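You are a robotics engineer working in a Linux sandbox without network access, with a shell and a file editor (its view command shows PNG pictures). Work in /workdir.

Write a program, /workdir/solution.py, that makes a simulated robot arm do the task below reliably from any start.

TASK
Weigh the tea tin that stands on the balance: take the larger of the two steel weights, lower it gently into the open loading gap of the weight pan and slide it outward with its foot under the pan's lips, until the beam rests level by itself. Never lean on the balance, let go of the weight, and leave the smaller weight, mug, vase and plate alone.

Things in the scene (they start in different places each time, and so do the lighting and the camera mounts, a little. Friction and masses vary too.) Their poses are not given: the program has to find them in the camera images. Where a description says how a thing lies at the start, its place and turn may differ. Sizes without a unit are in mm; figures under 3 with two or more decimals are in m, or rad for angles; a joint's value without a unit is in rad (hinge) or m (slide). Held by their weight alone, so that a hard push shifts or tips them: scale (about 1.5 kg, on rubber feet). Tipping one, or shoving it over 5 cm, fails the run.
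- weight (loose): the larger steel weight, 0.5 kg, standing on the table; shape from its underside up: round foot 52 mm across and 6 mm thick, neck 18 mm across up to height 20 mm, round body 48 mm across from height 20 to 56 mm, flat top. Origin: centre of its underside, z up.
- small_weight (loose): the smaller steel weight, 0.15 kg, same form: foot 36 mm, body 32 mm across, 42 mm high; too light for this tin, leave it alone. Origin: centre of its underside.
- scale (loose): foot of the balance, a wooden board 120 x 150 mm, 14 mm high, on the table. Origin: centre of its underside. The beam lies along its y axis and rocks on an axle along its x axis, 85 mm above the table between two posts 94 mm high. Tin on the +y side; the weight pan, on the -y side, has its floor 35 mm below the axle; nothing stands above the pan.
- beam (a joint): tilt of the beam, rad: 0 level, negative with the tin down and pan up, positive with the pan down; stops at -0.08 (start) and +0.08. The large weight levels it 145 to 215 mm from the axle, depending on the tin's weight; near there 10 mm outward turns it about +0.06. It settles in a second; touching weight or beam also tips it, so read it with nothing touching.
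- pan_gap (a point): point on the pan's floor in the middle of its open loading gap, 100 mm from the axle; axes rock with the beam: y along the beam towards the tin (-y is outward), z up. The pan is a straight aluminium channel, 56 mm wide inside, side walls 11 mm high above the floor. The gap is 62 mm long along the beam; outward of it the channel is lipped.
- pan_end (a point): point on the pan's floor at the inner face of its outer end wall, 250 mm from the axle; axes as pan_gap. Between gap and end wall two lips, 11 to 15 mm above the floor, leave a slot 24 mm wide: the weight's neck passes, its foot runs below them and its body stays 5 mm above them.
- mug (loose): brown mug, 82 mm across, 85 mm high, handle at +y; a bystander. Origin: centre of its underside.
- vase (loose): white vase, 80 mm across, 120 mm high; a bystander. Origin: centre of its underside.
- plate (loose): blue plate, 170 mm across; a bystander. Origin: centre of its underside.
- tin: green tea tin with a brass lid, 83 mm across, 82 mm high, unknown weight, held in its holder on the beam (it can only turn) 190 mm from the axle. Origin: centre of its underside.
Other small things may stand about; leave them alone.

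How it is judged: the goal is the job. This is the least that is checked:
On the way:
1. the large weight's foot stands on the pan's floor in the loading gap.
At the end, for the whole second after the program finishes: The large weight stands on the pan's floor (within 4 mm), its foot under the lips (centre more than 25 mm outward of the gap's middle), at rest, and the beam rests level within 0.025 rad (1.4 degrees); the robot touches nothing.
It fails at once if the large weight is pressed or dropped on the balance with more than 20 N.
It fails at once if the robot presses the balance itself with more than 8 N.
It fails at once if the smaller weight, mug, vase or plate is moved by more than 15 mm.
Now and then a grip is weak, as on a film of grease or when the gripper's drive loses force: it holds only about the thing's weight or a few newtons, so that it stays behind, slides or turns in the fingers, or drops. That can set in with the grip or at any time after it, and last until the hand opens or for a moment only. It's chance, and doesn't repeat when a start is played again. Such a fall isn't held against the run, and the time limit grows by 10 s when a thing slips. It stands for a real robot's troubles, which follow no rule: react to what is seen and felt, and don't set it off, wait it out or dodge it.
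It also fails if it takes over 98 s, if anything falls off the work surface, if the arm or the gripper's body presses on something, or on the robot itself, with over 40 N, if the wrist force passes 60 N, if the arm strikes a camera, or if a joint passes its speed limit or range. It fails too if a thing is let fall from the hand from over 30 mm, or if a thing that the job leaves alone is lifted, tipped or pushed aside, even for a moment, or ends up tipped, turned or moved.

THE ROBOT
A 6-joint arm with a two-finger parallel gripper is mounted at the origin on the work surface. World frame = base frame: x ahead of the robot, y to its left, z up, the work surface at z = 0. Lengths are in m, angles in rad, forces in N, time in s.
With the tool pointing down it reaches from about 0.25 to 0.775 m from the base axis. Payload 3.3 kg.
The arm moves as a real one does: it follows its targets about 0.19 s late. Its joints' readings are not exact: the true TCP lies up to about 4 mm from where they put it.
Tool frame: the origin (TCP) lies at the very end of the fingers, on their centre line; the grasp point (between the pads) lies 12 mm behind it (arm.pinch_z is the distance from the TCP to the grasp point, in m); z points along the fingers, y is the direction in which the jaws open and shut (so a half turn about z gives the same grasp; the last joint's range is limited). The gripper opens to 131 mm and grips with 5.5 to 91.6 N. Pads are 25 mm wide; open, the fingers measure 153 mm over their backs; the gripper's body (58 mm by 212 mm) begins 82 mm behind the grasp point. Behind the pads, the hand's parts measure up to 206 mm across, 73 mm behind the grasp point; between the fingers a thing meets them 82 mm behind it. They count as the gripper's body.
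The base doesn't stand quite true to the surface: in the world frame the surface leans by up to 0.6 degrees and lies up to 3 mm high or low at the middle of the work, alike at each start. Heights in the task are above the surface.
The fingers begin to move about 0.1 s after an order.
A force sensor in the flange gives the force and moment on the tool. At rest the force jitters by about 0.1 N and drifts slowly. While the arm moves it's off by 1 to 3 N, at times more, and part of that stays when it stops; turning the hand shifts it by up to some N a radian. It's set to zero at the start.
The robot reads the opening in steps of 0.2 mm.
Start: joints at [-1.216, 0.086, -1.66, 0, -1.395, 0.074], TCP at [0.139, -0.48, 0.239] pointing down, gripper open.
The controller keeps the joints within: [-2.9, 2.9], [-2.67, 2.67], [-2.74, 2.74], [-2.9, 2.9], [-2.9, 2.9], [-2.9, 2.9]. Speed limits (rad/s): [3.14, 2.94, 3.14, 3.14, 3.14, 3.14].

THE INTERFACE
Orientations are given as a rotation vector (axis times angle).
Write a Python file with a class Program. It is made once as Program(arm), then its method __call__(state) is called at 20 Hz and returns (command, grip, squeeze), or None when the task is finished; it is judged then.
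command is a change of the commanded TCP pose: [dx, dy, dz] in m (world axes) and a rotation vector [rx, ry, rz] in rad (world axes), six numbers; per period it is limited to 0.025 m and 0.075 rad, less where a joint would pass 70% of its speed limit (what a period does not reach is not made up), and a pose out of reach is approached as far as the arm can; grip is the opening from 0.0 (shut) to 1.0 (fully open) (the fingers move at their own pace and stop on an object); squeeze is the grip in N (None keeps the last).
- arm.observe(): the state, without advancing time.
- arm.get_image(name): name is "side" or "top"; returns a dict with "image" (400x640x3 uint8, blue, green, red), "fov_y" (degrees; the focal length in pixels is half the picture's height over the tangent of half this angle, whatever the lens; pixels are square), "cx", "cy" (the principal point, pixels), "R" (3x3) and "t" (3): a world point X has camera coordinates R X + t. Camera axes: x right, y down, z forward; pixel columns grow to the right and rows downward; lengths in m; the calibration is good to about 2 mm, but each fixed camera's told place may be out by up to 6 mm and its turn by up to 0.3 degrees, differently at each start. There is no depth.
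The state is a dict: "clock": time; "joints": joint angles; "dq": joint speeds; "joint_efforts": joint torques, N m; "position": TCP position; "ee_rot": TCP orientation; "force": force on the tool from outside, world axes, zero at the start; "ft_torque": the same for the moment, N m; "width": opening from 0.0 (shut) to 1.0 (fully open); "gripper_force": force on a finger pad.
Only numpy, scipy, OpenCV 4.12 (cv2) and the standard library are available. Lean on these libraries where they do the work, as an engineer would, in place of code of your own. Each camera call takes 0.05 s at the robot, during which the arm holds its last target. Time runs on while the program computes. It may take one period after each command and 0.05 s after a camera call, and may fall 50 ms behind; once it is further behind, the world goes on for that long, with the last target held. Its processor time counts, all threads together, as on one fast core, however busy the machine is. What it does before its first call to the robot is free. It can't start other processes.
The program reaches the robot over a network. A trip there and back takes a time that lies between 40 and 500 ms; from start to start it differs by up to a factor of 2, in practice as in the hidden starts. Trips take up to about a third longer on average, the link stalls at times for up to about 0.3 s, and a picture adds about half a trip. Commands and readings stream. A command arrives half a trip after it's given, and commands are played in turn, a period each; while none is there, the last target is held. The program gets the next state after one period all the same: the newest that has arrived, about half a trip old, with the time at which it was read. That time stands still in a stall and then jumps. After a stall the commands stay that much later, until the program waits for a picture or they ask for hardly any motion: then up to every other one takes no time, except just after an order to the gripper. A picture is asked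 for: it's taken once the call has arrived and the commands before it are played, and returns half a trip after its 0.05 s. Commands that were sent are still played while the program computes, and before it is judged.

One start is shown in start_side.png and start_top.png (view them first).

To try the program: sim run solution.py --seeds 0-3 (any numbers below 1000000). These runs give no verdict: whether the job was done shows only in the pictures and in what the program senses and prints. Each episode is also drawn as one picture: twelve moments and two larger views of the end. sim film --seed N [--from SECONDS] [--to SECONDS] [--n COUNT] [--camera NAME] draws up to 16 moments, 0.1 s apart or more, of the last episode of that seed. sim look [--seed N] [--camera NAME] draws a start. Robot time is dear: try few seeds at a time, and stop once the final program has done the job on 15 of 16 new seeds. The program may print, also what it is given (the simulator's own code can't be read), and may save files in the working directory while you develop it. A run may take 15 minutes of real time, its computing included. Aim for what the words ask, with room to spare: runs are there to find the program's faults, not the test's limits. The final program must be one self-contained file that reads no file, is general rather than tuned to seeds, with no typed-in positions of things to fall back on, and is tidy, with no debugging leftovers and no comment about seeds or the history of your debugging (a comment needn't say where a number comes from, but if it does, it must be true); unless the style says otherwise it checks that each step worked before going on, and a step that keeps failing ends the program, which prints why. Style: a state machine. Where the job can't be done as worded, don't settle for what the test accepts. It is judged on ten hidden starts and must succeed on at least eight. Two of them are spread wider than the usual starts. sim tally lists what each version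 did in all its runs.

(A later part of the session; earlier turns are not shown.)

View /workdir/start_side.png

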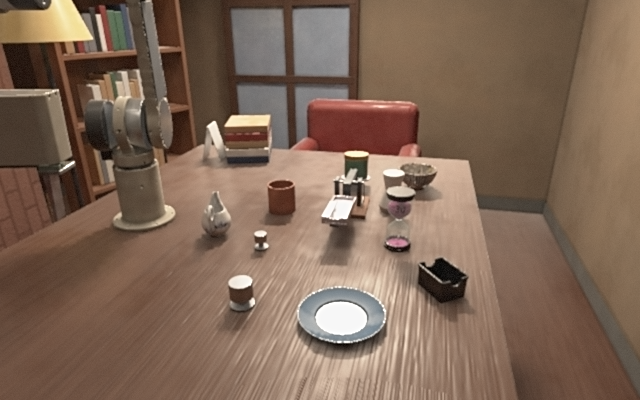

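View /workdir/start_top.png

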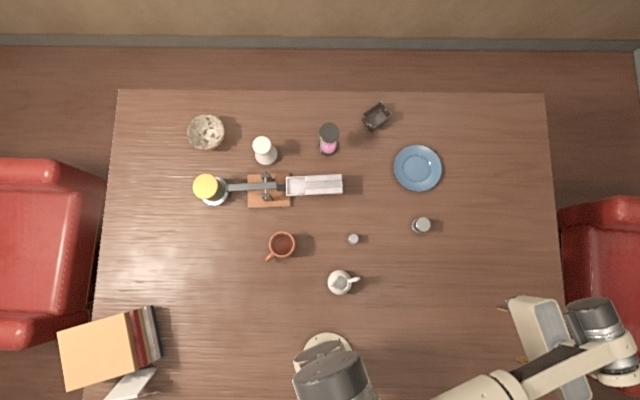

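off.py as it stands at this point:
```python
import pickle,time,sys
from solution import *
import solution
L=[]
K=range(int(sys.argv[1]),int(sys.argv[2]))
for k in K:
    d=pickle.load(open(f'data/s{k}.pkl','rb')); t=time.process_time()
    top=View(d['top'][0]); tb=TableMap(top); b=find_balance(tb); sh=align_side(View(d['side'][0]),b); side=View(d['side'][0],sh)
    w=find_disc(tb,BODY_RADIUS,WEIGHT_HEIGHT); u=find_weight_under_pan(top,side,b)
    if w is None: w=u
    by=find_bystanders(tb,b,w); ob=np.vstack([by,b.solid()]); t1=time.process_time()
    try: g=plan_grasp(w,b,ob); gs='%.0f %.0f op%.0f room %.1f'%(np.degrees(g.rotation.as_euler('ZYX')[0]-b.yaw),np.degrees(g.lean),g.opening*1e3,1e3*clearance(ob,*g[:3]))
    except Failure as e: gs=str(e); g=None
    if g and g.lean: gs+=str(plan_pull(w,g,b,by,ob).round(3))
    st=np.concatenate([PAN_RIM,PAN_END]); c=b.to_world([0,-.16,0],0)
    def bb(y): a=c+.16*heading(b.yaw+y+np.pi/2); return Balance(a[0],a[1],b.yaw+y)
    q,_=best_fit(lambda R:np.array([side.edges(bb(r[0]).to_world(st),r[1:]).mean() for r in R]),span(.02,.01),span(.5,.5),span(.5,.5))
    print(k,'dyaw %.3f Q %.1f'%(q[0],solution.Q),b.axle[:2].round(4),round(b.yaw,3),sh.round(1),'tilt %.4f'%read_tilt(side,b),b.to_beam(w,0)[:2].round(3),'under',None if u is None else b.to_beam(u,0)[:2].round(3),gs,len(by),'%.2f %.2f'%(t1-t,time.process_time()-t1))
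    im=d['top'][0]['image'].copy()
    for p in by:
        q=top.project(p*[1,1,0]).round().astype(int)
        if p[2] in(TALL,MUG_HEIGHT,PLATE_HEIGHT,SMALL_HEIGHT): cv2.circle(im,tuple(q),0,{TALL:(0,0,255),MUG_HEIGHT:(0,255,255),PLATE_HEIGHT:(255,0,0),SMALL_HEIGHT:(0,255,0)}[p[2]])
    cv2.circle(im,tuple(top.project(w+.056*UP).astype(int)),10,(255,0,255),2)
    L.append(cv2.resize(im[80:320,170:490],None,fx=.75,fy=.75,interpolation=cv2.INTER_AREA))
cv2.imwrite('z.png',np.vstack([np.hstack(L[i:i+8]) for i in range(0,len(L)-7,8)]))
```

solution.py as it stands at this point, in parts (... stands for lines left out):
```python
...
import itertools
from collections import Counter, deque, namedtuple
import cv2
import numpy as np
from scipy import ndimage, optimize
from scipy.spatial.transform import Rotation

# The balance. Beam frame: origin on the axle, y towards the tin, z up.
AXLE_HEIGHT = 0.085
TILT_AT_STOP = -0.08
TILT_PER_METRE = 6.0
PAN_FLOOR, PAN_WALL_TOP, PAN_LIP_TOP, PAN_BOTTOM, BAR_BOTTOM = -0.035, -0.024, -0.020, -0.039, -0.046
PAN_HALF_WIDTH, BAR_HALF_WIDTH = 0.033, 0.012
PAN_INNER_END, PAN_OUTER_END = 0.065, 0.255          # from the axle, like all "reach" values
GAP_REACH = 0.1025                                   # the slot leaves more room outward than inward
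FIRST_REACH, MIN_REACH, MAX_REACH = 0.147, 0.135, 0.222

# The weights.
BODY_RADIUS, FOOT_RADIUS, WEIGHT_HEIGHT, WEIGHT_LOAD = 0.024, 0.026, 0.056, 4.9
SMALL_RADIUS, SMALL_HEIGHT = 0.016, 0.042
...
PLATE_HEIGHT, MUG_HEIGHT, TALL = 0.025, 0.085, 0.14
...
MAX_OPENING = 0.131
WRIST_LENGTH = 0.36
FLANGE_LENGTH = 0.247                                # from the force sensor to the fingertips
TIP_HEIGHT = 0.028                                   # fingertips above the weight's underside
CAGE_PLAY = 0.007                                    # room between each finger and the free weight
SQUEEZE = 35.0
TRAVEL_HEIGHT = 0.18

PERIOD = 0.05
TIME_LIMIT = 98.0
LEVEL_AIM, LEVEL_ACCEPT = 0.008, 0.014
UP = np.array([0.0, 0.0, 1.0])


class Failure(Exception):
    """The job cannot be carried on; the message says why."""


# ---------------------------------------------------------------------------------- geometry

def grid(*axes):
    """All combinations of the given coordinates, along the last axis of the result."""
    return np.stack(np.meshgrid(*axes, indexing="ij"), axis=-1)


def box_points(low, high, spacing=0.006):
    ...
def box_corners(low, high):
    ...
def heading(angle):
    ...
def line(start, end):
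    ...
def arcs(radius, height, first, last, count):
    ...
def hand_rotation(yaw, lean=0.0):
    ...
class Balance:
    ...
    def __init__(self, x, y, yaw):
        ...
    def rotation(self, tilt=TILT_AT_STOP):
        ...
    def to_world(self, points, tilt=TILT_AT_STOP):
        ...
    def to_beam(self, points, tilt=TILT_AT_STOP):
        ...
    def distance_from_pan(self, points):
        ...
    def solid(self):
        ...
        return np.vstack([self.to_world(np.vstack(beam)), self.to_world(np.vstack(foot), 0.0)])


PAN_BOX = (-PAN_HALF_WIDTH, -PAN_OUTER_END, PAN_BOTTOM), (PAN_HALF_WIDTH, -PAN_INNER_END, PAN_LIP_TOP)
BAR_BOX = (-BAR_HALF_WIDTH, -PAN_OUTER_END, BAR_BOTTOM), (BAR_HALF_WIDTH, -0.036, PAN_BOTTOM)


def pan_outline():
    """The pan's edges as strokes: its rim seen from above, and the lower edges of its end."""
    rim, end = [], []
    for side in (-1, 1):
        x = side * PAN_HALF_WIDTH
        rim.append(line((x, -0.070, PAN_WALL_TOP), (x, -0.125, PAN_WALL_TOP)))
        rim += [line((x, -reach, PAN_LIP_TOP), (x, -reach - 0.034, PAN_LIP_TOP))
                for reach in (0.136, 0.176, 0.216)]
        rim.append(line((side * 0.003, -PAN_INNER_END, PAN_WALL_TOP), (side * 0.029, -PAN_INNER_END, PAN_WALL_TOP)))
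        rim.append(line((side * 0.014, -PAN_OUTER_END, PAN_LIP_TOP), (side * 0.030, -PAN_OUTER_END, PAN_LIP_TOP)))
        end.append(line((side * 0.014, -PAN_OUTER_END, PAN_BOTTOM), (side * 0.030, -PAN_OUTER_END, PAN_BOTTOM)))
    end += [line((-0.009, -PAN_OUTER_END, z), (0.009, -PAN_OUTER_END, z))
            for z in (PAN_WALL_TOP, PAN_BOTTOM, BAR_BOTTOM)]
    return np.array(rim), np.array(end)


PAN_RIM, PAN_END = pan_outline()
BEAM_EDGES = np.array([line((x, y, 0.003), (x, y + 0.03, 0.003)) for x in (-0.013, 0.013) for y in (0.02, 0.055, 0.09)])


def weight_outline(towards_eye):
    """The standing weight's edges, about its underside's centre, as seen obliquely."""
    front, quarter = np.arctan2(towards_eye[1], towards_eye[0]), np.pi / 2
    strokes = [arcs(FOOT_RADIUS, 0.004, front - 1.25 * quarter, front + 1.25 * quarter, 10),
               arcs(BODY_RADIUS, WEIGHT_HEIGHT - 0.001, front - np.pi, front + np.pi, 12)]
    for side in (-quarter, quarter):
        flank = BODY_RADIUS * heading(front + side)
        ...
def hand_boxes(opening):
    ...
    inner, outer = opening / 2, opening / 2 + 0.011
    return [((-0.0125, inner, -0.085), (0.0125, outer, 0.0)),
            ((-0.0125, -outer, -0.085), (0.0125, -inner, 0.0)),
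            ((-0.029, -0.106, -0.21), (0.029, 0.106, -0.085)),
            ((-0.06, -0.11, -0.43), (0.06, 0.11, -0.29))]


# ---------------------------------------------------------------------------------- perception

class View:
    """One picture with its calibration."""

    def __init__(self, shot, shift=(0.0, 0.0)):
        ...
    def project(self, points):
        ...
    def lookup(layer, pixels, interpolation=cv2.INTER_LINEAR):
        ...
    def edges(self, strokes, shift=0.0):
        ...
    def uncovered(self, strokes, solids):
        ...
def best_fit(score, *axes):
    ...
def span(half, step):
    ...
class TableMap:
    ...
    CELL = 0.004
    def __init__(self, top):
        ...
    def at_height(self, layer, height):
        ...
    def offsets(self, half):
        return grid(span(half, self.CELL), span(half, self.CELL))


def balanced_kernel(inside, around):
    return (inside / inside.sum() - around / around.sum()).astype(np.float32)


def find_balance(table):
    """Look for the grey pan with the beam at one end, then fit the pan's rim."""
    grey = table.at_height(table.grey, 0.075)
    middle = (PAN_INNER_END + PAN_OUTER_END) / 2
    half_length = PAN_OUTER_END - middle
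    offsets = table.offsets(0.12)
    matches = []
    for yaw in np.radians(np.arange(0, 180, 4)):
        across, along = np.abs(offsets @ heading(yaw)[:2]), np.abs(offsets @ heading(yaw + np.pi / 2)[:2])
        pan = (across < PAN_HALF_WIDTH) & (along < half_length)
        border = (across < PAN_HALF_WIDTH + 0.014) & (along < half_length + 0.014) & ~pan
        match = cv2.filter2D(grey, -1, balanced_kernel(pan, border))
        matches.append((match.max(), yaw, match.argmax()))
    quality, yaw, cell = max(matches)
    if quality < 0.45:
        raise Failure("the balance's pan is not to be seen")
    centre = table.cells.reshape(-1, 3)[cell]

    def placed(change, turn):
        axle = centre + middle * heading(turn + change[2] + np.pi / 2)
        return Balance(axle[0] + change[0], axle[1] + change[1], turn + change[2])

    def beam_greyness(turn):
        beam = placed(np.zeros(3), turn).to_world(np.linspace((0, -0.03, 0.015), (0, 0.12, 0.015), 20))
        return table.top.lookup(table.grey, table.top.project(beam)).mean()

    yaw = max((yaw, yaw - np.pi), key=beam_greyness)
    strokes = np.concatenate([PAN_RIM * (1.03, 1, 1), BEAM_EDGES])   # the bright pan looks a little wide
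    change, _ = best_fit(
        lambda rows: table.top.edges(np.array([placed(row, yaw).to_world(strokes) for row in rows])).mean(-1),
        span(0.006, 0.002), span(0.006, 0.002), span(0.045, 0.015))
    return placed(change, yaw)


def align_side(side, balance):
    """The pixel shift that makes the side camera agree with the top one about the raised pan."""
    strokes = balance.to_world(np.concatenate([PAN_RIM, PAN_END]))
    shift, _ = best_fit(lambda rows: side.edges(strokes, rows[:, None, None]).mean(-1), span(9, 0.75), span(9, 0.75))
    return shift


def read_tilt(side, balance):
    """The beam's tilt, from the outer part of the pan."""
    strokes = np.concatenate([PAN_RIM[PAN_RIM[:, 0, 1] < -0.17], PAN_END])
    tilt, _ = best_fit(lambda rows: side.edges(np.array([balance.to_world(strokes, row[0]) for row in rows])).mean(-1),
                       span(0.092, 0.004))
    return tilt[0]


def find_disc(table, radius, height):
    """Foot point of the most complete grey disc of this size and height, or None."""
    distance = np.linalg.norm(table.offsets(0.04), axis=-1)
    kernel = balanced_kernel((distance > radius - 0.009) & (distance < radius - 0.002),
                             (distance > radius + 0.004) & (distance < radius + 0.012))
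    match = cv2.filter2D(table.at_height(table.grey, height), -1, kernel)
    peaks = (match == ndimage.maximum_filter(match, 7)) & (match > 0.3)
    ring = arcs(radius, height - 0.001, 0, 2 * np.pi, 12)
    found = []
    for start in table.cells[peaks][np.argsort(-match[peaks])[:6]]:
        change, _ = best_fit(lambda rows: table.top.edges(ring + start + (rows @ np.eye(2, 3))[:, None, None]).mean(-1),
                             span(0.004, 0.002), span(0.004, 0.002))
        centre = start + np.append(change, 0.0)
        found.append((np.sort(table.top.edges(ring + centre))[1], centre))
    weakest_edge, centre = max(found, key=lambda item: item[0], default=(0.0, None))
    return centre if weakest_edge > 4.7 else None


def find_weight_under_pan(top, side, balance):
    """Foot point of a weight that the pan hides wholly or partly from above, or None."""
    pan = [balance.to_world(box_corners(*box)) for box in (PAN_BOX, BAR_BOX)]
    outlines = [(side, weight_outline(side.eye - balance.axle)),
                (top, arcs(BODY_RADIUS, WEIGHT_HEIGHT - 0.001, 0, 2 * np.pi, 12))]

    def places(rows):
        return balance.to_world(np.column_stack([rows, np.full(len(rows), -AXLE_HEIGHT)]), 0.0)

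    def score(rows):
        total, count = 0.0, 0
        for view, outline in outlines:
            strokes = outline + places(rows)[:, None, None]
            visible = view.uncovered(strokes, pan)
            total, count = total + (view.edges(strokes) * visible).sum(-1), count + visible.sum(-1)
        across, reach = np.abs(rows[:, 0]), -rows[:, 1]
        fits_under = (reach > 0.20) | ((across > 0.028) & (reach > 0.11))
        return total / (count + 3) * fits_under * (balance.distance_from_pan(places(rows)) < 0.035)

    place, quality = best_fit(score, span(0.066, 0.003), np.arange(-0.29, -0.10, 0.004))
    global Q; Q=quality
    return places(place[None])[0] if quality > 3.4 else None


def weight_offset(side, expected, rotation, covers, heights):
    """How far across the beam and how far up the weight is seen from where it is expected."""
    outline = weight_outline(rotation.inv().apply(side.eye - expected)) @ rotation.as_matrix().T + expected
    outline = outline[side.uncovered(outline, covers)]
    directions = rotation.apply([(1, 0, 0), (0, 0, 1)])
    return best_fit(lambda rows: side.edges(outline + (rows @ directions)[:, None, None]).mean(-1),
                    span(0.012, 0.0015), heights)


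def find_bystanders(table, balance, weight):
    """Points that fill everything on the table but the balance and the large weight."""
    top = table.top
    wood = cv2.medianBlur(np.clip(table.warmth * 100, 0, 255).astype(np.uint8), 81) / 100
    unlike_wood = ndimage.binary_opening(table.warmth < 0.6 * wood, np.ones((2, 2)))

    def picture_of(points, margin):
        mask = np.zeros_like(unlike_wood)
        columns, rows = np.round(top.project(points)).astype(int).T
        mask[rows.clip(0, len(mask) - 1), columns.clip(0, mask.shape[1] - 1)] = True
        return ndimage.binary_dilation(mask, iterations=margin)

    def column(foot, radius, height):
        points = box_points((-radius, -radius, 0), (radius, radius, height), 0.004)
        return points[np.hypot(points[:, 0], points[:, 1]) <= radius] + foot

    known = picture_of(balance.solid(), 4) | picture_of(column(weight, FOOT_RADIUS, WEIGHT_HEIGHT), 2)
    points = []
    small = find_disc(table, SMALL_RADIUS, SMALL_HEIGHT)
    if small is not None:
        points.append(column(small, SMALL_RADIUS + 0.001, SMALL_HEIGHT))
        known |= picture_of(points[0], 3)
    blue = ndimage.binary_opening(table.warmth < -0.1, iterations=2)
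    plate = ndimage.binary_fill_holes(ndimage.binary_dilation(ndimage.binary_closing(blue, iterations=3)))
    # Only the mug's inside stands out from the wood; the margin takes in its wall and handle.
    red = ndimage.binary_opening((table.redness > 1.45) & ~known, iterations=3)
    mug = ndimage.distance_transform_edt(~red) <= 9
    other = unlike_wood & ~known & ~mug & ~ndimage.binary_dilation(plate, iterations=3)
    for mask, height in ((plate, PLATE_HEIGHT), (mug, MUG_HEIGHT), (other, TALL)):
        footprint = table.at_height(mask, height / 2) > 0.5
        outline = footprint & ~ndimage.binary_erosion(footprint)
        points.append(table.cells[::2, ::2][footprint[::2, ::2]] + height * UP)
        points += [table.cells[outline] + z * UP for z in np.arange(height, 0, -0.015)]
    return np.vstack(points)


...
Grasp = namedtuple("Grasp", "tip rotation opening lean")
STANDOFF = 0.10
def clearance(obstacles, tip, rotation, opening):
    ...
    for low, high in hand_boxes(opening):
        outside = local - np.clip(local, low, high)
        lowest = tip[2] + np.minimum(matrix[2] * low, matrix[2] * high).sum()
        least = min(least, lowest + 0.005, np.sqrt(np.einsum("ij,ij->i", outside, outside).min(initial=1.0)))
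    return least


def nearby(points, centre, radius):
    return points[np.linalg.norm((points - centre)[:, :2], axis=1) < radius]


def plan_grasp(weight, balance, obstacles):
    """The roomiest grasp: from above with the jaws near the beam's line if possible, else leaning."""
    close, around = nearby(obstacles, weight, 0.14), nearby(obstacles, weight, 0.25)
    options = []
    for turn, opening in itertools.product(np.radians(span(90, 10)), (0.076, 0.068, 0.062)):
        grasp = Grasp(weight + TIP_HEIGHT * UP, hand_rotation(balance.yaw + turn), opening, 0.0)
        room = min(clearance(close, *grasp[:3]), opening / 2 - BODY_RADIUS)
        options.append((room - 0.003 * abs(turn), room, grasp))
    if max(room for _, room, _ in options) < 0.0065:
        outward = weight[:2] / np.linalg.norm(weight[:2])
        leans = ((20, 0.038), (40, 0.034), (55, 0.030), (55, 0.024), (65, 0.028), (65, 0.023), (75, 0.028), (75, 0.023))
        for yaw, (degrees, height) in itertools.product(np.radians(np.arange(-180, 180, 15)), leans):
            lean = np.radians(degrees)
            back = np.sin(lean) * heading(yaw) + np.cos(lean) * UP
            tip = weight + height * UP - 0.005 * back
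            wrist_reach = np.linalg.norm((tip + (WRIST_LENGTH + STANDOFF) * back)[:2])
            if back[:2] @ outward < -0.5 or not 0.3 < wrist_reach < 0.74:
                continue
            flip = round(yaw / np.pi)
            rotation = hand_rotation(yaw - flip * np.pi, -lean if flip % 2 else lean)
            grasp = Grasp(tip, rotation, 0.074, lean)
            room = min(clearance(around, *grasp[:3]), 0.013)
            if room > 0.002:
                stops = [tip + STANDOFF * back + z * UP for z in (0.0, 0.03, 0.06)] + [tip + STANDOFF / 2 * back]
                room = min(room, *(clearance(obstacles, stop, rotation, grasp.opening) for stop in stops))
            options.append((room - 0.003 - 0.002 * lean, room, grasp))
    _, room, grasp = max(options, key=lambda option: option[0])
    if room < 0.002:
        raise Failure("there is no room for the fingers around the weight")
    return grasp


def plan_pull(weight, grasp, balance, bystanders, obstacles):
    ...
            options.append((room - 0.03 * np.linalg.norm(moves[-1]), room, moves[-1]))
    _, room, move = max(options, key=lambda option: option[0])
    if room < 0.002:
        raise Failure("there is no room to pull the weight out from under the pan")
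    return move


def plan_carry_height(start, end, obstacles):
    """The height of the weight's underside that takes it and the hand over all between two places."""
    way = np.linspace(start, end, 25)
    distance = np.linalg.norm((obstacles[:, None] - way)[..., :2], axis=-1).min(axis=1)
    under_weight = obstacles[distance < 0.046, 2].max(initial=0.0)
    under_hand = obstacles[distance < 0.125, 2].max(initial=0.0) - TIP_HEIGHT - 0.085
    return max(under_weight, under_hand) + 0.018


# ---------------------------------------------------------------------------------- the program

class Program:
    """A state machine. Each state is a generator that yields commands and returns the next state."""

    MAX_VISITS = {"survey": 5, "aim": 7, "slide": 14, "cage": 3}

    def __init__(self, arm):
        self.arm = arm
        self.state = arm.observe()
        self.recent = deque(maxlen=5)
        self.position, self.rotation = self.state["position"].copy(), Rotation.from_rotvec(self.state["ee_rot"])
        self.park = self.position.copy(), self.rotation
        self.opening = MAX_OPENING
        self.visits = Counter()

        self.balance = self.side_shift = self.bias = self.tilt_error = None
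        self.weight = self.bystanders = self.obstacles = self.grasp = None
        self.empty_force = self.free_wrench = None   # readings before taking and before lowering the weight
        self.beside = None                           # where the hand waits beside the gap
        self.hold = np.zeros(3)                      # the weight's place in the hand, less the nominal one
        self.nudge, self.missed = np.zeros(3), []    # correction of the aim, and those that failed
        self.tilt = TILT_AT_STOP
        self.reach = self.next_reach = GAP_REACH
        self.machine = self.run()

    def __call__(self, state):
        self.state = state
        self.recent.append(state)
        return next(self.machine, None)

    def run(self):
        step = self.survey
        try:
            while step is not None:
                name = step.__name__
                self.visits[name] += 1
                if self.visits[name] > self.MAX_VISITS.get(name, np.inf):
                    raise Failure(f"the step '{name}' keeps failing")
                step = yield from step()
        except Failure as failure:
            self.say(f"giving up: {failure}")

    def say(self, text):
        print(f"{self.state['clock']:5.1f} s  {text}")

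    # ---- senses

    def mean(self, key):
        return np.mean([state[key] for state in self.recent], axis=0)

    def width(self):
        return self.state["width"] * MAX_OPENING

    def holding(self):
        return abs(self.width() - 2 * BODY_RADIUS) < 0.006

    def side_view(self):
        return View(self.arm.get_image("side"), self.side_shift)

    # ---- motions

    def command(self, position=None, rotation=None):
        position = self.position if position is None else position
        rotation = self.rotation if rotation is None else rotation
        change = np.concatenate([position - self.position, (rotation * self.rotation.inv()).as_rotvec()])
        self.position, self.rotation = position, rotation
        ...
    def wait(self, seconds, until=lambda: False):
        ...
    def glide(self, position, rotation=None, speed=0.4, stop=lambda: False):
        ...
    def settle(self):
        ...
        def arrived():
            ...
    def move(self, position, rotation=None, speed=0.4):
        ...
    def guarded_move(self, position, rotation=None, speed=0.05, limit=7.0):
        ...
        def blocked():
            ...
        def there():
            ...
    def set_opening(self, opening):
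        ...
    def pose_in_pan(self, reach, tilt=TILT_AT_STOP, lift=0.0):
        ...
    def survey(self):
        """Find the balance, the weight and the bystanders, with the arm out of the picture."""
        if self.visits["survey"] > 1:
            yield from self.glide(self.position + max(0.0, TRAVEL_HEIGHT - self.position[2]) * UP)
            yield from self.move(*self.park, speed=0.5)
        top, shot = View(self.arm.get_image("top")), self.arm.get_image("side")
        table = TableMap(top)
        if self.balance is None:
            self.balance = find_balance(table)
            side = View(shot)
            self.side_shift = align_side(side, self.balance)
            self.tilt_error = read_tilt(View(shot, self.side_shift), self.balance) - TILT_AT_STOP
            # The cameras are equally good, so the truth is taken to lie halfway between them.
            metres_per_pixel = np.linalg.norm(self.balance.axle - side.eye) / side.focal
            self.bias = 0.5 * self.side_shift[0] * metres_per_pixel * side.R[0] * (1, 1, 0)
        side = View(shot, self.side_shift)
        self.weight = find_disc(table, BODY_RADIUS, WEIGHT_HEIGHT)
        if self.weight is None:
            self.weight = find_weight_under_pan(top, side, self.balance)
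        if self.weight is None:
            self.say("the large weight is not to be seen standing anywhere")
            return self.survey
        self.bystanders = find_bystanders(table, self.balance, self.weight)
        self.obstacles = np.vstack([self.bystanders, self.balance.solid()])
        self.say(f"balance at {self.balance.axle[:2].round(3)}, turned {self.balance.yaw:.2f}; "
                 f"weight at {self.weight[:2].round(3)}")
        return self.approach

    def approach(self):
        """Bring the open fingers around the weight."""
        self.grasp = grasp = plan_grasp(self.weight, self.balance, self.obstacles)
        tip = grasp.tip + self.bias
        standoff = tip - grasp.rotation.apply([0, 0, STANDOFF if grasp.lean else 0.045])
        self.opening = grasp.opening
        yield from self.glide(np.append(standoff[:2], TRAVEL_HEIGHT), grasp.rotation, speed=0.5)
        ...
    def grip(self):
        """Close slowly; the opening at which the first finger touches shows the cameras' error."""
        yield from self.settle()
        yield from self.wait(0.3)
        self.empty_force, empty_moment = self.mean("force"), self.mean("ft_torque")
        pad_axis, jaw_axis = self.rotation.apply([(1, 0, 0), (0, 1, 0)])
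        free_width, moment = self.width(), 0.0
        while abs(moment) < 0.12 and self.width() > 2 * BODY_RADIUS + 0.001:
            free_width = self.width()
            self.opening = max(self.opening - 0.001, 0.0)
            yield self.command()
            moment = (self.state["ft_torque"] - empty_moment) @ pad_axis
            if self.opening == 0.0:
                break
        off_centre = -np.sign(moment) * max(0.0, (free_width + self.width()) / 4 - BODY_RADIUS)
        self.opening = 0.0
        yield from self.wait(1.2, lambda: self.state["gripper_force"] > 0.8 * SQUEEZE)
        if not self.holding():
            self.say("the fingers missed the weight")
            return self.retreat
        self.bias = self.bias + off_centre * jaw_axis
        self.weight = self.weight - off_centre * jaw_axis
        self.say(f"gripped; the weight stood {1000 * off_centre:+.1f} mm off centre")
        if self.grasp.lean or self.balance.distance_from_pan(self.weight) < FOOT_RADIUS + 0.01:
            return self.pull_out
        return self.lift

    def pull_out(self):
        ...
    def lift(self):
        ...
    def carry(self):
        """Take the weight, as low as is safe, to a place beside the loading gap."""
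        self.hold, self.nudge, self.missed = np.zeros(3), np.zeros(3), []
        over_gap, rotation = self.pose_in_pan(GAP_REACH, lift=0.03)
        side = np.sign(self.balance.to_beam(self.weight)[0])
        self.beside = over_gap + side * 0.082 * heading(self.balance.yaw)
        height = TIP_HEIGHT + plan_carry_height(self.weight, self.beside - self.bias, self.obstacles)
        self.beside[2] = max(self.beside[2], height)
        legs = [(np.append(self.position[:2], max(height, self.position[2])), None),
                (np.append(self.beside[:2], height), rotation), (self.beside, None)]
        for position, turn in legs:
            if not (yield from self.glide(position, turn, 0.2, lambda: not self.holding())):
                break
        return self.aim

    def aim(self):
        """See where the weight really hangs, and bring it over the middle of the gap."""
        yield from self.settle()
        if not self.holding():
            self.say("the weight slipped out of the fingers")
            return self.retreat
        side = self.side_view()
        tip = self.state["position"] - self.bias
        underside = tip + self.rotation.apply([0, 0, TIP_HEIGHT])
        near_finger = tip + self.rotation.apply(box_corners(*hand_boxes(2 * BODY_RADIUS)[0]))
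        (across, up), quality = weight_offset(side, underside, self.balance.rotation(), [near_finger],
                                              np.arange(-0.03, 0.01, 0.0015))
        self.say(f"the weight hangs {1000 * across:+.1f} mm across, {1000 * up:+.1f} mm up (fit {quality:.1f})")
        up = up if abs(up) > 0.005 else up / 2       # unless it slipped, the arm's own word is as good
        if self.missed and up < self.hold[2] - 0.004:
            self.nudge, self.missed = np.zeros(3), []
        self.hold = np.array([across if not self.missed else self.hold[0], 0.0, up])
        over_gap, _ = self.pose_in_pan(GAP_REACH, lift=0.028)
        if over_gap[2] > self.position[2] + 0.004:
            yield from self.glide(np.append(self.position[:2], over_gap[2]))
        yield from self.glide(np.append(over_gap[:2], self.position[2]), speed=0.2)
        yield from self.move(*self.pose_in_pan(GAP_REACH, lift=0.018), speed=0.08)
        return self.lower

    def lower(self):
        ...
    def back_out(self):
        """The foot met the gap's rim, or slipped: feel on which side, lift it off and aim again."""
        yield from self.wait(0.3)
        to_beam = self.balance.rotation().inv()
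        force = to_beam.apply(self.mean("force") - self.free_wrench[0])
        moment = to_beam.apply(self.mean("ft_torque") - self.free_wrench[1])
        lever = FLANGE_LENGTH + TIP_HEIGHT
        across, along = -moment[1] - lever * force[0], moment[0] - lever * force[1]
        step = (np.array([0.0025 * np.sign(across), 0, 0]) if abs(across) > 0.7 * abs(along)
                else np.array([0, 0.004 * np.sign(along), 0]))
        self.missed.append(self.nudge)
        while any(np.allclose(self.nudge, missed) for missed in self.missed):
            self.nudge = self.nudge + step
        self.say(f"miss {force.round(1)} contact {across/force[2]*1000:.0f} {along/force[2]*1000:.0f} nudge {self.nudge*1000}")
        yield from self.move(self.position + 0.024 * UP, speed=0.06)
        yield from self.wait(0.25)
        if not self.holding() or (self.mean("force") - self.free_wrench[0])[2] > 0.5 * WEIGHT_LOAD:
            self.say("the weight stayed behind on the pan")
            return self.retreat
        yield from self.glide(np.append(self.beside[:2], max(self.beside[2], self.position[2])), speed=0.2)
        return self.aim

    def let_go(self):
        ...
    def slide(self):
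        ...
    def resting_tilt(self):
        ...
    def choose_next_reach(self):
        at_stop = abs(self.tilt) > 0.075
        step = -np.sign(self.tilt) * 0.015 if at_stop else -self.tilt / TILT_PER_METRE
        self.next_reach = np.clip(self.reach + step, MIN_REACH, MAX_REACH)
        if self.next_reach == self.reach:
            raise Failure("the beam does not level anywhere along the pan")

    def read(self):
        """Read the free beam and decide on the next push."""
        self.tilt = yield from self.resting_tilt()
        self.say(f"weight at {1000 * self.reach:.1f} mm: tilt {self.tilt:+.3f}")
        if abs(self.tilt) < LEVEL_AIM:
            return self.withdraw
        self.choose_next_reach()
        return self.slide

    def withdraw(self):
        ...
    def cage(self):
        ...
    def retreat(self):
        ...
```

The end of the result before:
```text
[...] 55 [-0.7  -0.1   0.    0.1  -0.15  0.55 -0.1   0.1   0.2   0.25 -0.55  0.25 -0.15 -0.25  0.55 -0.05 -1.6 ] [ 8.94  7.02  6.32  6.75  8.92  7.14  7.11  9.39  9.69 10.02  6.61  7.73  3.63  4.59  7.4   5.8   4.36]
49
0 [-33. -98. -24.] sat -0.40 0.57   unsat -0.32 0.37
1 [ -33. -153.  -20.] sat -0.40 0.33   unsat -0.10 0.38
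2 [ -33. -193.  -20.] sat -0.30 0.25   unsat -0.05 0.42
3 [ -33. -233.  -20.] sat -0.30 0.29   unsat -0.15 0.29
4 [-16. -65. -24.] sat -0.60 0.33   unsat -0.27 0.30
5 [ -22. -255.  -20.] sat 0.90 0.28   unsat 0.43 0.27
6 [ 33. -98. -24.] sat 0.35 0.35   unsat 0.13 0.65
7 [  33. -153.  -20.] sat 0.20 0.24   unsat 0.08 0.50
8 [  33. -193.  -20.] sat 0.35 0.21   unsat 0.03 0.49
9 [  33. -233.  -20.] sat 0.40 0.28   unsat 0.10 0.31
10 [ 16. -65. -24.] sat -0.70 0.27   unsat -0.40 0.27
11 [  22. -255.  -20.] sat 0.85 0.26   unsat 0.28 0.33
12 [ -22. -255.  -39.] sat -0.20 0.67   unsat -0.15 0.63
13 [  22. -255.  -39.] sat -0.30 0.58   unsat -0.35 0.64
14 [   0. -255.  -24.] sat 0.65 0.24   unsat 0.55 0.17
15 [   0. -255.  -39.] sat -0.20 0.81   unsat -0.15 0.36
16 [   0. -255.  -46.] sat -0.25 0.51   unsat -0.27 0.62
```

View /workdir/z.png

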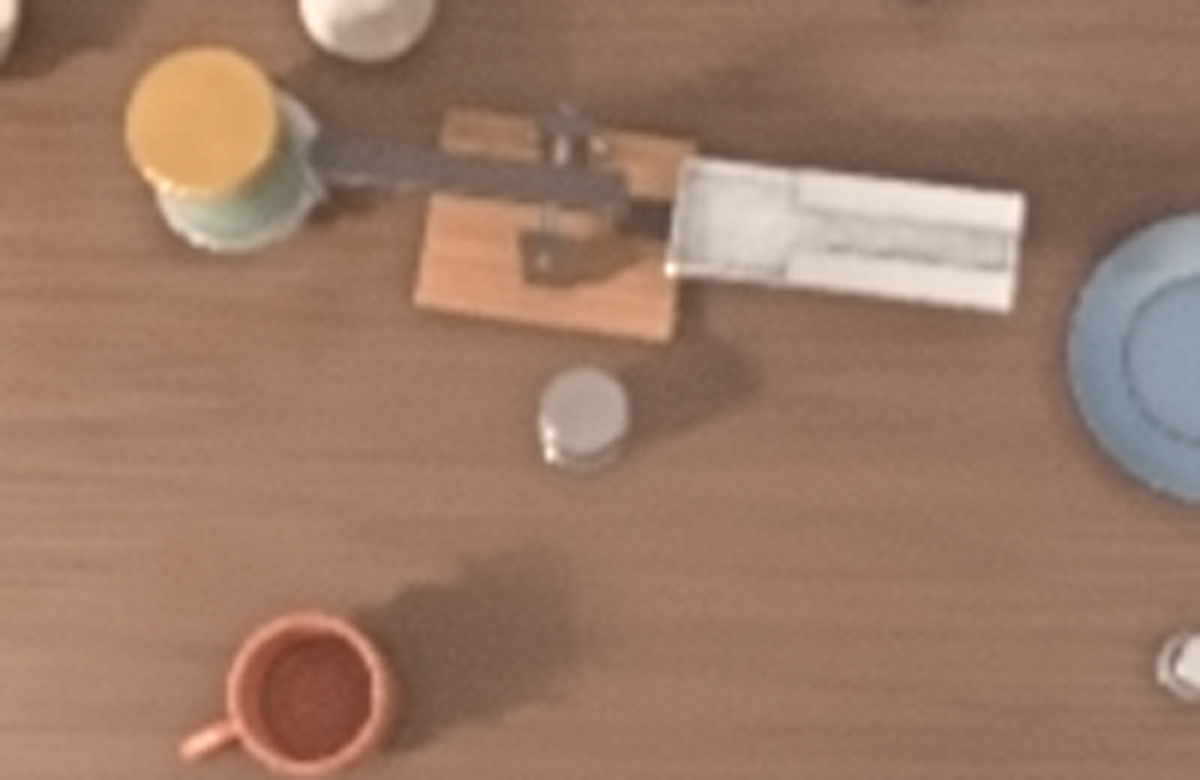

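```bash
cd /workdir; python3 - <<'E'
s=open('solution.py').read()
def between(a,b,new):
    global s
    i=s.index(a); j=s.index(b,i); s=s[:i]+new+s[j:]
def rep(a,b):
    global s
    assert s.count(a)==1,(a,s.count(a)); s=s.replace(a,b)
between("def pan_outline():","PAN_RIM, PAN_END =",'''def pan_outline():
    """The pan's edges as strokes: its rim seen from above, and the lower edges of its end.

    The bright top spills over its edges in the pictures, so the rim is drawn a little large.
    """
    def crosswise(first, last, reach, z):
        return line((first, -reach, z), (last, -reach, z))

    spill = 0.0012
    rim, end = [], []
    for side in (-1, 1):
        x = side * (PAN_HALF_WIDTH + spill / 2)
        rim.append(line((x, -0.070, PAN_WALL_TOP), (x, -0.125, PAN_WALL_TOP)))
        rim += [line((x, -reach, PAN_LIP_TOP), (x, -reach - 0.034, PAN_LIP_TOP)) for reach in (0.136, 0.176, 0.216)]
        rim.append(crosswise(side * 0.003, side * 0.029, PAN_INNER_END, PAN_WALL_TOP + spill))
        rim.append(crosswise(side * 0.014, side * 0.030, PAN_OUTER_END, PAN_LIP_TOP - spill))
        end.append(crosswise(side * 0.014, side * 0.030, PAN_OUTER_END, PAN_BOTTOM))
    end += [crosswise(-0.009, 0.009, PAN_OUTER_END, z) for z in (PAN_WALL_TOP - spill, PAN_BOTTOM, BAR_BOTTOM)]
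    return np.array(rim), np.array(end)


''')
rep("-0.020, -0.039, -0.046","-0.020, -0.0385, -0.0455")
between("def find_balance(table):","    grey = table.at_height",'''def find_balance(table, side):
    """The balance, and the pixel shift that makes the side camera agree with the top one about it.

    The grey pan is matched first; then its edges are fitted with the beam at either end.
    """
''')
between("    def beam_greyness(turn):","def read_tilt",'''    def fitted(turn):
        strokes = np.concatenate([PAN_RIM, BEAM_EDGES])
        change, top_quality = best_fit(
            lambda rows: table.top.edges(np.array([placed(row, turn).to_world(strokes) for row in rows])).mean(-1),
            span(0.004, 0.002), span(0.004, 0.002), span(0.045, 0.015))
        balance = placed(change, turn)
        outline = balance.to_world(np.concatenate([PAN_RIM, PAN_END]))
        shift, side_quality = best_fit(lambda rows: side.edges(outline, rows[:, None, None]).mean(-1),
                                       span(10, 1), span(10, 1))
        global QB; QB.append((round(top_quality,1),round(side_quality,1)))
        return top_quality + side_quality, balance, shift

    return max(fitted(yaw), fitted(yaw - np.pi), key=lambda fit: fit[0])[1:]

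QB=[]
''')
between("def find_disc(","    distance = np",'''def grey_discs(table, radius, height):
    """Foot points of grey discs of this size and height, each with the strength of its weak edges."""
''')
between("    found = []\n    for start in table.cells","def find_weight_under_pan",'''    for start in table.cells[peaks][np.argsort(-match[peaks])[:5]]:
        change, _ = best_fit(lambda rows: table.top.edges(ring + start + (rows @ np.eye(2, 3))[:, None, None]).mean(-1),
                             span(0.004, 0.002), span(0.004, 0.002))
        centre = start + np.append(change, 0.0)
        yield centre, np.sort(table.top.edges(ring + centre))[:4].mean()


def find_standing_weight(table, side):
    """Foot point of the large weight where it stands free on the table, or None."""
    found = [(0.0, None)]
    for centre, top_quality in grey_discs(table, BODY_RADIUS, WEIGHT_HEIGHT):
        outline = weight_outline(side.eye - centre) + centre
        shifts = grid(span(4, 0.7), span(4, 0.7)).reshape(-1, 1, 1, 2)
        side_quality = side.edges(outline, shifts).mean(-1).max()
        global QW; QW.append((round(top_quality,1),round(side_quality,1)))
        found.append((top_quality + side_quality / 2, centre))
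    quality, centre = max(found, key=lambda item: item[0])
    return centre if quality > 7.0 else None

QW=[]
''')
rep("""    small = find_disc(table, SMALL_RADIUS, SMALL_HEIGHT)
    if small is not None:""","""    small, quality = max(grey_discs(table, SMALL_RADIUS, SMALL_HEIGHT), key=lambda disc: disc[1], default=(None, 0))
    if quality > 4.5:""")
rep("def weight_offset(",'''def find_weight_on_pan(views, first_views, balance):
    """Where, in the beam's frame, a weight stands in or on the loading gap, or None.

    Only edges count that the first pictures, of the empty pan, did not have.
    """
    outlines = (arcs(BODY_RADIUS, WEIGHT_HEIGHT - 0.001, 0, 2 * np.pi, 12),
                weight_outline(balance.rotation().inv().apply(views[1].eye - balance.axle))[10:])

    def score(rows):
        total = 0.0
        for view, first_view, outline in zip(views, first_views, outlines):
            strokes = balance.to_world(outline + rows[:, None, None])
            total = total + np.sqrt(np.maximum(view.edges(strokes) ** 2 - first_view.edges(strokes) ** 2 / 2, 0)).mean(-1)
        return total

    place, quality = best_fit(score, span(0.024, 0.003), span(0.021, 0.003) - GAP_REACH,
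                              PAN_FLOOR + np.arange(0, 0.017, 0.004))
    global QP; QP=quality
    return place if quality > 7.0 else None


def weight_offset(''')
# planning
rep("(0.076, 0.068, 0.062))","(0.09, 0.076, 0.068, 0.062))")
rep("options.append((room - 0.003 * abs(turn), room, grasp))","options.append((-risk(room) - 0.08 * abs(turn), room, grasp))")
rep("options.append((room - 0.003 - 0.002 * lean, room, grasp))","options.append((-risk(room) - 0.1 - 0.03 * lean, room, grasp))")
rep("def nearby(",'''def risk(room):
    """A cost for passing things closely, on the scale of the cameras' errors."""
    return np.exp(-max(room, 0.0) / 0.005)


def nearby(''')
between("def plan_carry_height","# -----------------------------------------------------------------",'''def plan_carry(start, end, balance, obstacles):
    """The lowest way for the weight between two places: a point to pass, and its underside's height."""
    obstacles = nearby(obstacles, (start + end) / 2, np.linalg.norm(end - start) / 2 + 0.2)
    outward = heading(balance.yaw - np.pi / 2)
    options = []
    for via in ((start + end) / 2, end + 0.2 * outward, end + max((start - end) @ outward, 0.0) * outward):
        way = np.vstack([np.linspace(start, via, 15), np.linspace(via, end, 15)])
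        distance = np.linalg.norm((obstacles[:, None] - way)[..., :2], axis=-1).min(axis=1)
        under_weight = obstacles[distance < 0.045, 2].max(initial=0.0)
        under_hand = obstacles[distance < 0.125, 2].max(initial=0.0) - TIP_HEIGHT - 0.085
        options.append((max(under_weight, under_hand, start[2]) + 0.018, via))
    height, via = min(options, key=lambda option: option[0])
    return via, height


''')
between("        if self.balance is None:\n            self.balance = find","        self.bystanders = find",'''        if self.balance is None:
            self.balance, self.side_shift = find_balance(table, View(shot))
            self.first_views = top, side = top, View(shot, self.side_shift)
            self.tilt_error = read_tilt(side, self.balance) - TILT_AT_STOP
            # The cameras are equally good, so the truth is taken to lie halfway between them.
            metres_per_pixel = np.linalg.norm(self.balance.axle - side.eye) / side.focal
            self.bias = 0.5 * self.side_shift[0] * metres_per_pixel * side.R[0] * (1, 1, 0)
            self.say(f"balance at {self.balance.axle[:2].round(3)}, turned {self.balance.yaw:+.2f}")
            on_pan = None
        else:
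            side = View(shot, self.side_shift)
            on_pan = find_weight_on_pan((top, side), self.first_views, self.balance)
            print("on pan", on_pan, QP)
        if on_pan is None:
            self.weight = find_standing_weight(table, side)
            if self.weight is None:
                self.weight = find_weight_under_pan(top, side, self.balance)
        elif abs(on_pan[0]) < 0.004 and on_pan[2] < PAN_FLOOR + 0.005:
            self.say("the weight stands in the loading gap")
            self.hold, self.nudge = np.zeros(3), np.zeros(3)
            self.tilt, self.reach, self.next_reach = TILT_AT_STOP, -on_pan[1], FIRST_REACH
            return self.cage
        else:
            self.weight = self.balance.to_world(on_pan)
        if self.weight is None:
            self.say("the large weight is not to be seen standing anywhere")
            return self.survey
''')
between('        self.say(f"balance at {self.balance.axle[:2].round(3)}, turned {self.balance.yaw:.2f}; "',"        return self.approach",'        self.say(f"weight at {self.weight.round(3)}")\n')
rep("self.weight = self.bystanders","self.first_views = self.weight = self.bystanders")
rep("""        if self.grasp.lean or self.balance.distance_from_pan(self.weight) < FOOT_RADIUS + 0.01:
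            return self.pull_out
        return self.lift""","""        under_pan = self.weight[2] < 0.03 and self.balance.distance_from_pan(self.weight) < FOOT_RADIUS + 0.01
        return self.pull_out if under_pan or self.grasp.lean else self.lift""")
between("        height = TIP_HEIGHT + plan_carry_height","        return self.aim",'''        via, height = plan_carry(self.weight, self.beside - self.bias, self.balance, self.obstacles)
        height += TIP_HEIGHT
        self.beside[2] = max(self.beside[2], height)
        path = [np.append(place[:2], height) for place in (self.position, via + self.bias, self.beside)]
        if np.allclose(path[1], (path[0] + path[2]) / 2, atol=0.003):
            del path[1]
        for position, turn in [(path[0], None)] + [(place, rotation) for place in path[1:] + [self.beside]]:
            if not (yield from self.glide(position, turn, 0.2, lambda: not self.holding())):
                break
''')
between("        side = self.side_view()\n        tip =","        self.say(f\"the weight hangs",'''        side = self.side_view()
        (across, up), quality = self.see_held_weight(side)
        if not self.missed:
            self.bias = self.bias + self.error_along_pads(side, across)
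            (across, up), quality = self.see_held_weight(side)
''')
rep("    # ---- motions\n",'''    def see_held_weight(self, side):
        tip = self.state["position"] - self.bias
        underside = tip + self.rotation.apply([0, 0, TIP_HEIGHT])
        near_finger = tip + self.rotation.apply(box_corners(*hand_boxes(2 * BODY_RADIUS)[0]))
        return weight_offset(side, underside, self.balance.rotation(), [near_finger], np.arange(-0.03, 0.01, 0.0015))

    def error_along_pads(self, side, across):
        """The part of the cameras' error that the fingers could not feel when they closed.

        It left the weight off the pads' middle, which shows once the hand has turned.
        """
        pads_then, pads_now = self.grasp.rotation.apply([1, 0, 0]), self.rotation.apply([1, 0, 0])
        sideways = np.cross(self.position - side.eye, UP)
        gain = 1 - (sideways @ pads_then) / (sideways @ pads_now)
        return across * gain / (gain ** 2 + 0.25) * pads_then

    # ---- motions
''')
rep("else -self.tilt / TILT_PER_METRE","else -0.9 * self.tilt / TILT_PER_METRE")
rep("if abs(self.tilt) < LEVEL_AIM:","if abs(self.tilt) < (LEVEL_AIM if self.state[\"clock\"] < TIME_LIMIT - 15 else LEVEL_ACCEPT):")
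rep("0.008, 0.014\n","0.007, 0.013\n")
open('solution.py','w').write(s)
E
cat > off.py <<'E'
import pickle,time,sys
from solution import *
import solution
T=[]
for k in range(int(sys.argv[1]),int(sys.argv[2])):
    d=pickle.load(open(f'data/s{k}.pkl','rb')); t=time.process_time(); solution.QB.clear(); solution.QW.clear()
    top=View(d['top'][0]); tb=TableMap(top); b,sh=find_balance(tb,View(d['side'][0])); side=View(d['side'][0],sh)
    w=find_standing_weight(tb,side); tag=''
    if w is None: w=find_weight_under_pan(top,side,b); tag='UNDER'
    by=find_bystanders(tb,b,w); ob=np.vstack([by,b.solid()])
    g=plan_grasp(w,b,ob); gs='turn %.0f lean %.0f op%.0f room %.0f'%(np.degrees(g.rotation.as_euler('ZYX')[0]-b.yaw),np.degrees(g.lean),g.opening*1e3,1e3*clearance(ob,*g[:3]))
    via,h=plan_carry(w,b.to_world([.082*np.sign(b.to_beam(w)[0]),-GAP_REACH,0]),b,ob); T.append(read_tilt(side,b))
    qw=sorted(solution.QW,key=lambda q:-q[0]-q[1]/2)
    print(k,'%.2f'%b.yaw,'B',*['%.1f/%.1f'%q for q in sorted(solution.QB,key=lambda q:-sum(q))],'tilt %.4f'%T[-1],'W',*['%.1f/%.1f'%q for q in qw[:2]],tag,gs,'h%.0f'%(h*1e3),'%.2fs'%(time.process_time()-t))
print(np.mean(T),np.std(T))
E
OMP_NUM_THREADS=1 python3 off.py 0 80
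```

```text
0 -0.14 B 7.5/8.0 6.2/4.9 tilt -0.0782 W 6.6/8.2 2.5/4.6  turn -0 lean 0 op90 room 29 h32 0.38s
1 0.32 B 6.7/5.3 5.7/4.9 tilt -0.0786 W 6.3/5.9 2.8/5.7  turn -0 lean 0 op90 room 33 h32 0.36s
2 -0.10 B 6.8/8.6 5.9/5.3 tilt -0.0791 W 6.1/8.4 1.9/3.1  turn 0 lean 0 op90 room 33 h32 0.36s
3 0.13 B 6.9/8.4 5.6/6.0 tilt -0.0803 W 6.0/7.8 2.6/4.1  turn -0 lean 0 op90 room 33 h32 0.33s
4 -0.12 B 6.9/8.0 6.0/5.0 tilt -0.0773 W 6.6/7.8 2.4/4.0  turn -0 lean 0 op90 room 28 h32 0.34s
5 -0.01 B 7.4/6.7 6.0/4.7 tilt -0.0800 W 8.5/5.7 2.2/3.4  turn -0 lean 0 op90 room 33 h32 0.34s
6 0.04 B 6.7/7.8 5.8/5.1 tilt -0.0810 W 7.1/8.0 4.5/2.9  turn -0 lean 0 op90 room 33 h32 0.33s
7 -0.03 B 7.8/8.4 6.7/4.6 tilt -0.0792 W 7.3/9.4 2.7/2.7  turn -0 lean 0 op90 room 31 h32 0.34s
8 0.24 B 7.3/7.0 6.5/5.3 tilt -0.0772 W 8.3/7.2 2.3/4.0  turn 0 lean 0 op90 room 33 h60 0.33s
9 0.23 B 7.5/6.6 6.1/5.3 tilt -0.0807 W 6.5/5.7 2.6/4.2  turn 30 lean 0 op90 room 22 h60 0.49s
10 -0.08 B 6.9/6.8 6.0/4.2 tilt -0.0792 W 5.9/6.3 2.1/3.4  turn -0 lean 0 op90 room 33 h32 0.52s
11 -0.14 B 7.1/7.6 5.6/4.7 tilt -0.0794 W 6.9/6.1 2.5/4.1  turn -0 lean 0 op90 room 33 h43 0.51s
12 -0.07 B 7.3/6.7 6.1/5.5 tilt -0.0788 W 3.5/3.7 2.1/5.2 UNDER turn 79 lean 55 op74 room 16 h103 0.78s
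13 -0.03 B 6.8/7.1 5.4/5.2 tilt -0.0810 W 6.9/5.6 1.8/4.5  turn 0 lean 0 op90 room 33 h32 0.34s
14 0.28 B 6.9/6.3 5.9/5.4 tilt -0.0788 W 6.3/6.4 2.5/4.2  turn 0 lean 0 op90 room 33 h60 0.35s
15 -0.13 B 7.3/6.5 6.4/5.3 tilt -0.0794 W 8.4/6.7 2.0/5.0  turn -0 lean 0 op90 room 33 h60 0.39s
16 0.02 B 7.7/6.9 6.6/4.8 tilt -0.0794 W 7.4/4.6 2.6/3.3  turn -0 lean 0 op90 room 33 h32 0.49s
17 0.03 B 6.6/8.8 5.6/5.9 tilt -0.0787 W 6.4/7.8 2.2/4.1  turn -0 lean 0 op90 room 33 h32 0.35s
18 -0.12 B 6.9/6.9 5.6/5.1 tilt -0.0796 W 6.5/5.7 3.2/4.1  turn -0 lean 0 op76 room 17 h32 0.35s
19 -0.12 B 7.7/8.6 6.2/5.7 tilt -0.0782 W 7.8/5.2 2.8/4.0  turn 0 lean 0 op90 room 33 h32 0.52s
20 0.11 B 7.5/8.0 5.8/5.9 tilt -0.0776 W 7.3/6.4 2.4/4.4  turn 0 lean 0 op90 room 33 h32 0.42s
21 -0.11 B 6.8/9.0 5.9/5.8 tilt -0.0783 W 7.1/7.9 2.9/3.8  turn -0 lean 0 op90 room 31 h32 0.38s
22 0.18 B 7.1/6.7 5.9/5.3 tilt -0.0801 W 8.0/5.9 2.0/4.2  turn -0 lean 0 op90 room 33 h32 0.34s
23 -0.10 B 7.8/9.2 6.4/5.7 tilt -0.0780 W 1.9/5.6 2.4/3.4 UNDER turn 66 lean 75 op74 room 14 h103 0.63s
24 0.11 B 7.9/8.6 6.2/5.9 tilt -0.0770 W 6.6/8.7 1.9/4.0  turn 0 lean 0 op90 room 33 h32 0.35s
25 0.04 B 7.0/7.0 5.3/4.8 tilt -0.0817 W 7.1/5.3 1.7/4.8  turn -0 lean 0 op90 room 31 h32 0.51s
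26 0.20 B 7.5/8.1 6.0/6.3 tilt -0.0792 W 6.4/6.3 2.4/3.8  turn -0 lean 0 op90 room 33 h32 0.50s
27 0.02 B 7.0/8.0 5.9/5.2 tilt -0.0800 W 7.8/7.7 5.0/3.6  turn 0 lean 0 op90 room 22 h32 0.53s
28 -0.13 B 7.2/9.2 6.1/6.0 tilt -0.0783 W 7.4/8.6 2.1/4.2  turn -0 lean 0 op90 room 33 h32 0.48s
29 -0.02 B 8.1/8.2 7.0/5.2 tilt -0.0787 W 7.1/8.8 2.5/2.8  turn 0 lean 0 op90 room 33 h45 0.50s
30 0.15 B 6.7/6.5 5.7/5.0 tilt -0.0808 W 7.8/5.5 2.6/3.3  turn 0 lean 0 op90 room 33 h60 0.47s
31 0.08 B 7.3/8.3 6.3/5.9 tilt -0.0775 W 7.0/8.6 2.3/4.4  turn -0 lean 0 op90 room 33 h32 0.49s
32 0.01 B 7.4/7.9 6.1/5.6 tilt -0.0776 W 6.1/6.9 3.0/3.4  turn 0 lean 0 op90 room 33 h32 0.53s
33 -0.02 B 7.4/7.9 6.3/5.5 tilt -0.0778 W 6.4/7.6 2.5/3.0  turn 0 lean 0 op90 room 33 h32 0.49s
34 0.18 B 7.2/7.7 5.7/5.3 tilt -0.0806 W 7.2/6.2 2.5/5.0  turn 0 lean 0 op90 room 33 h60 0.36s
35 0.32 B 7.4/8.2 5.9/6.6 tilt -0.0797 W 7.0/6.3 2.8/3.2  turn -0 lean 0 op90 room 33 h43 0.33s
36 0.04 B 6.9/8.0 5.6/5.5 tilt -0.0802 W 6.7/6.1 2.4/4.2  turn 0 lean 0 op90 room 30 h32 0.35s
37 0.21 B 7.4/7.8 5.8/6.2 tilt -0.0800 W 6.9/8.6 1.9/3.9  turn 0 lean 0 op90 room 33 h32 0.35s
38 0.17 B 6.5/6.7 5.2/4.9 tilt -0.0800 W 6.9/6.3 2.6/3.8  turn 0 lean 0 op90 room 33 h60 0.34s
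39 0.00 B 7.6/7.2 5.7/5.0 tilt -0.0791 W 7.0/7.8 2.6/3.8  turn -0 lean 0 op90 room 25 h45 0.42s
40 -0.12 B 7.1/9.0 6.6/5.7 tilt -0.0800 W 8.4/8.6 3.2/3.1  turn -0 lean 0 op90 room 30 h60 0.50s
41 0.26 B 7.5/8.1 5.7/6.5 tilt -0.0785 W 6.9/7.3 2.2/3.5  turn 0 lean 0 op90 room 28 h45 0.58s
42 0.19 B 6.9/7.1 5.7/6.1 tilt -0.0804 W 7.4/5.4 2.3/3.9  turn 0 lean 0 op90 room 33 h32 0.56s
43 0.26 B 7.0/8.4 5.7/6.8 tilt -0.0788 W 5.6/5.9 2.9/4.4  turn 0 lean 0 op90 room 33 h32 0.49s
44 0.33 B 7.6/7.5 6.2/6.0 tilt -0.0797 W 6.3/7.7 2.8/2.8  turn 0 lean 0 op90 room 33 h32 0.46s
45 0.26 B 7.1/8.2 5.7/6.3 tilt -0.0815 W 6.5/7.2 2.2/7.1  turn -40 lean 0 op90 room 24 h45 0.36s
46 0.15 B 7.4/7.7 6.0/6.1 tilt -0.0800 W 5.8/6.4 2.9/4.1  turn 0 lean 0 op90 room 28 h32 0.35s
47 -0.10 B 7.1/9.2 6.3/6.5 tilt -0.0776 W 6.7/7.2 3.2/3.5  turn 60 lean 0 op90 room 22 h45 0.37s
48 0.18 B 6.8/8.5 6.1/6.1 tilt -0.0807 W 6.7/8.3 2.0/4.3  turn 0 lean 0 op90 room 22 h32 0.37s
49 0.15 B 7.6/8.0 6.2/6.0 tilt -0.0780 W 7.2/6.5 2.7/3.6  turn 0 lean 0 op90 room 26 h32 0.43s
50 0.33 B 7.7/8.7 6.3/6.7 tilt -0.0797 W 7.7/8.5 2.6/3.8  turn 0 lean 0 op90 room 30 h32 0.33s
51 -0.04 B 7.0/9.0 5.8/5.8 tilt -0.0786 W 8.0/8.1 3.1/3.1  turn 0 lean 0 op90 room 33 h60 0.35s
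52 -0.14 B 7.1/8.8 6.5/5.3 tilt -0.0803 W 6.4/8.6 3.0/2.6  turn 0 lean 0 op90 room 33 h32 0.41s
53 0.31 B 7.7/7.9 6.5/5.8 tilt -0.0808 W 7.0/8.2 2.1/4.5  turn -0 lean 0 op90 room 33 h32 0.42s
54 0.14 B 7.2/9.0 5.9/6.2 tilt -0.0791 W 8.3/6.0 2.6/3.9  turn -0 lean 0 op90 room 33 h60 0.38s
55 -0.04 B 7.5/7.0 6.3/4.8 tilt -0.0797 W 7.4/5.5 3.0/3.2  turn 0 lean 0 op90 room 33 h60 0.37s
56 0.20 B 7.1/8.3 5.8/6.3 tilt -0.0800 W 6.3/7.1 2.4/4.4  turn 0 lean 0 op90 room 33 h32 0.51s
57 0.01 B 7.3/8.1 6.3/5.7 tilt -0.0789 W 7.8/4.8 4.0/4.2  turn 10 lean 0 op90 room 22 h60 0.35s
58 -0.04 B 6.9/6.7 5.9/5.1 tilt -0.0797 W 6.8/5.7 2.1/4.4  turn -0 lean 0 op90 room 33 h60 0.35s
59 0.03 B 6.8/8.6 6.3/5.9 tilt -0.0798 W 7.4/6.3 2.6/4.1  turn 20 lean 0 op90 room 22 h60 0.36s
60 0.34 B 7.5/8.4 5.9/6.1 tilt -0.0792 W 6.8/5.7 2.5/4.1  turn 0 lean 0 op90 room 33 h32 0.35s
61 0.20 B 7.1/8.2 5.5/6.1 tilt -0.0789 W 7.1/7.5 1.6/5.1  turn -0 lean 0 op90 room 24 h60 0.33s
62 -0.01 B 7.7/7.9 6.6/5.6 tilt -0.0765 W 7.3/8.7 2.4/3.3  turn 0 lean 0 op90 room 33 h103 0.33s
63 0.11 B 6.5/6.5 5.5/4.8 tilt -0.0811 W 6.8/8.1 2.0/3.6  turn -0 lean 0 op90 room 30 h32 0.33s
64 0.01 B 7.1/6.4 6.3/4.7 tilt -0.0801 W 8.2/5.8 1.8/5.3  turn -0 lean 0 op90 room 33 h32 0.33s
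65 -0.04 B 7.3/7.9 5.7/4.9 tilt -0.0810 W 6.2/8.2 2.2/4.0  turn -0 lean 0 op90 room 33 h32 0.34s
66 0.17 B 7.6/8.4 6.2/6.6 tilt -0.0810 W 6.8/5.6 2.0/4.5  turn 20 lean 0 op90 room 18 h32 0.33s
67 0.00 B 7.4/7.6 6.2/4.8 tilt -0.0793 W 6.0/7.4 3.4/3.7  turn 0 lean 0 op90 room 33 h32 0.33s
68 0.16 B 7.6/7.8 6.1/6.1 tilt -0.0769 W 7.0/9.0 2.3/4.0  turn -0 lean 0 op90 room 33 h32 0.34s
69 0.24 B 6.5/6.1 5.7/5.2 tilt -0.0810 W 7.2/5.5 1.9/5.0  turn 0 lean 0 op90 room 16 h32 0.34s
70 0.33 B 8.0/7.7 6.2/5.6 tilt -0.0788 W 6.6/8.0 2.9/3.3  turn -0 lean 0 op90 room 33 h32 0.34s
71 0.15 B 6.4/7.6 5.5/5.9 tilt -0.0793 W 6.3/4.9 1.8/4.3  turn 0 lean 0 op90 room 33 h43 0.48s
72 -0.10 B 6.7/6.7 6.3/4.9 tilt -0.0815 W 2.4/5.2 2.9/3.7 UNDER turn -90 lean 0 op90 room 11 h103 0.72s
73 0.34 B 7.2/8.1 6.2/6.2 tilt -0.0783 W 7.3/7.8 2.8/3.9  turn -0 lean 0 op90 room 33 h60 0.46s
74 0.18 B 8.5/7.8 6.6/6.0 tilt -0.0809 W 7.7/7.2 2.9/3.8  turn -0 lean 0 op90 room 33 h32 0.52s
75 0.19 B 6.8/8.2 5.5/6.4 tilt -0.0806 W 6.9/7.6 2.4/3.3  turn 0 lean 0 op90 room 33 h32 0.52s
76 0.20 B 7.6/7.5 6.3/6.2 tilt -0.0788 W 7.5/5.1 3.0/3.6  turn 0 lean 0 op90 room 33 h32 0.54s
77 0.02 B 7.3/8.5 5.9/5.4 tilt -0.0804 W 7.2/8.3 2.2/3.6  turn 0 lean 0 op90 room 33 h32 0.43s
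78 0.26 B 7.2/8.1 5.7/6.2 tilt -0.0797 W 6.3/7.4 3.2/4.8  turn 0 lean 0 op90 room 33 h32 0.35s
79 -0.13 B 6.6/9.3 6.0/5.2 tilt -0.0791 W 4.3/7.8 2.1/3.4  turn 0 lean 0 op90 room 33 h32 0.34s
-0.07939218749999999 0.0011885363487684135
```

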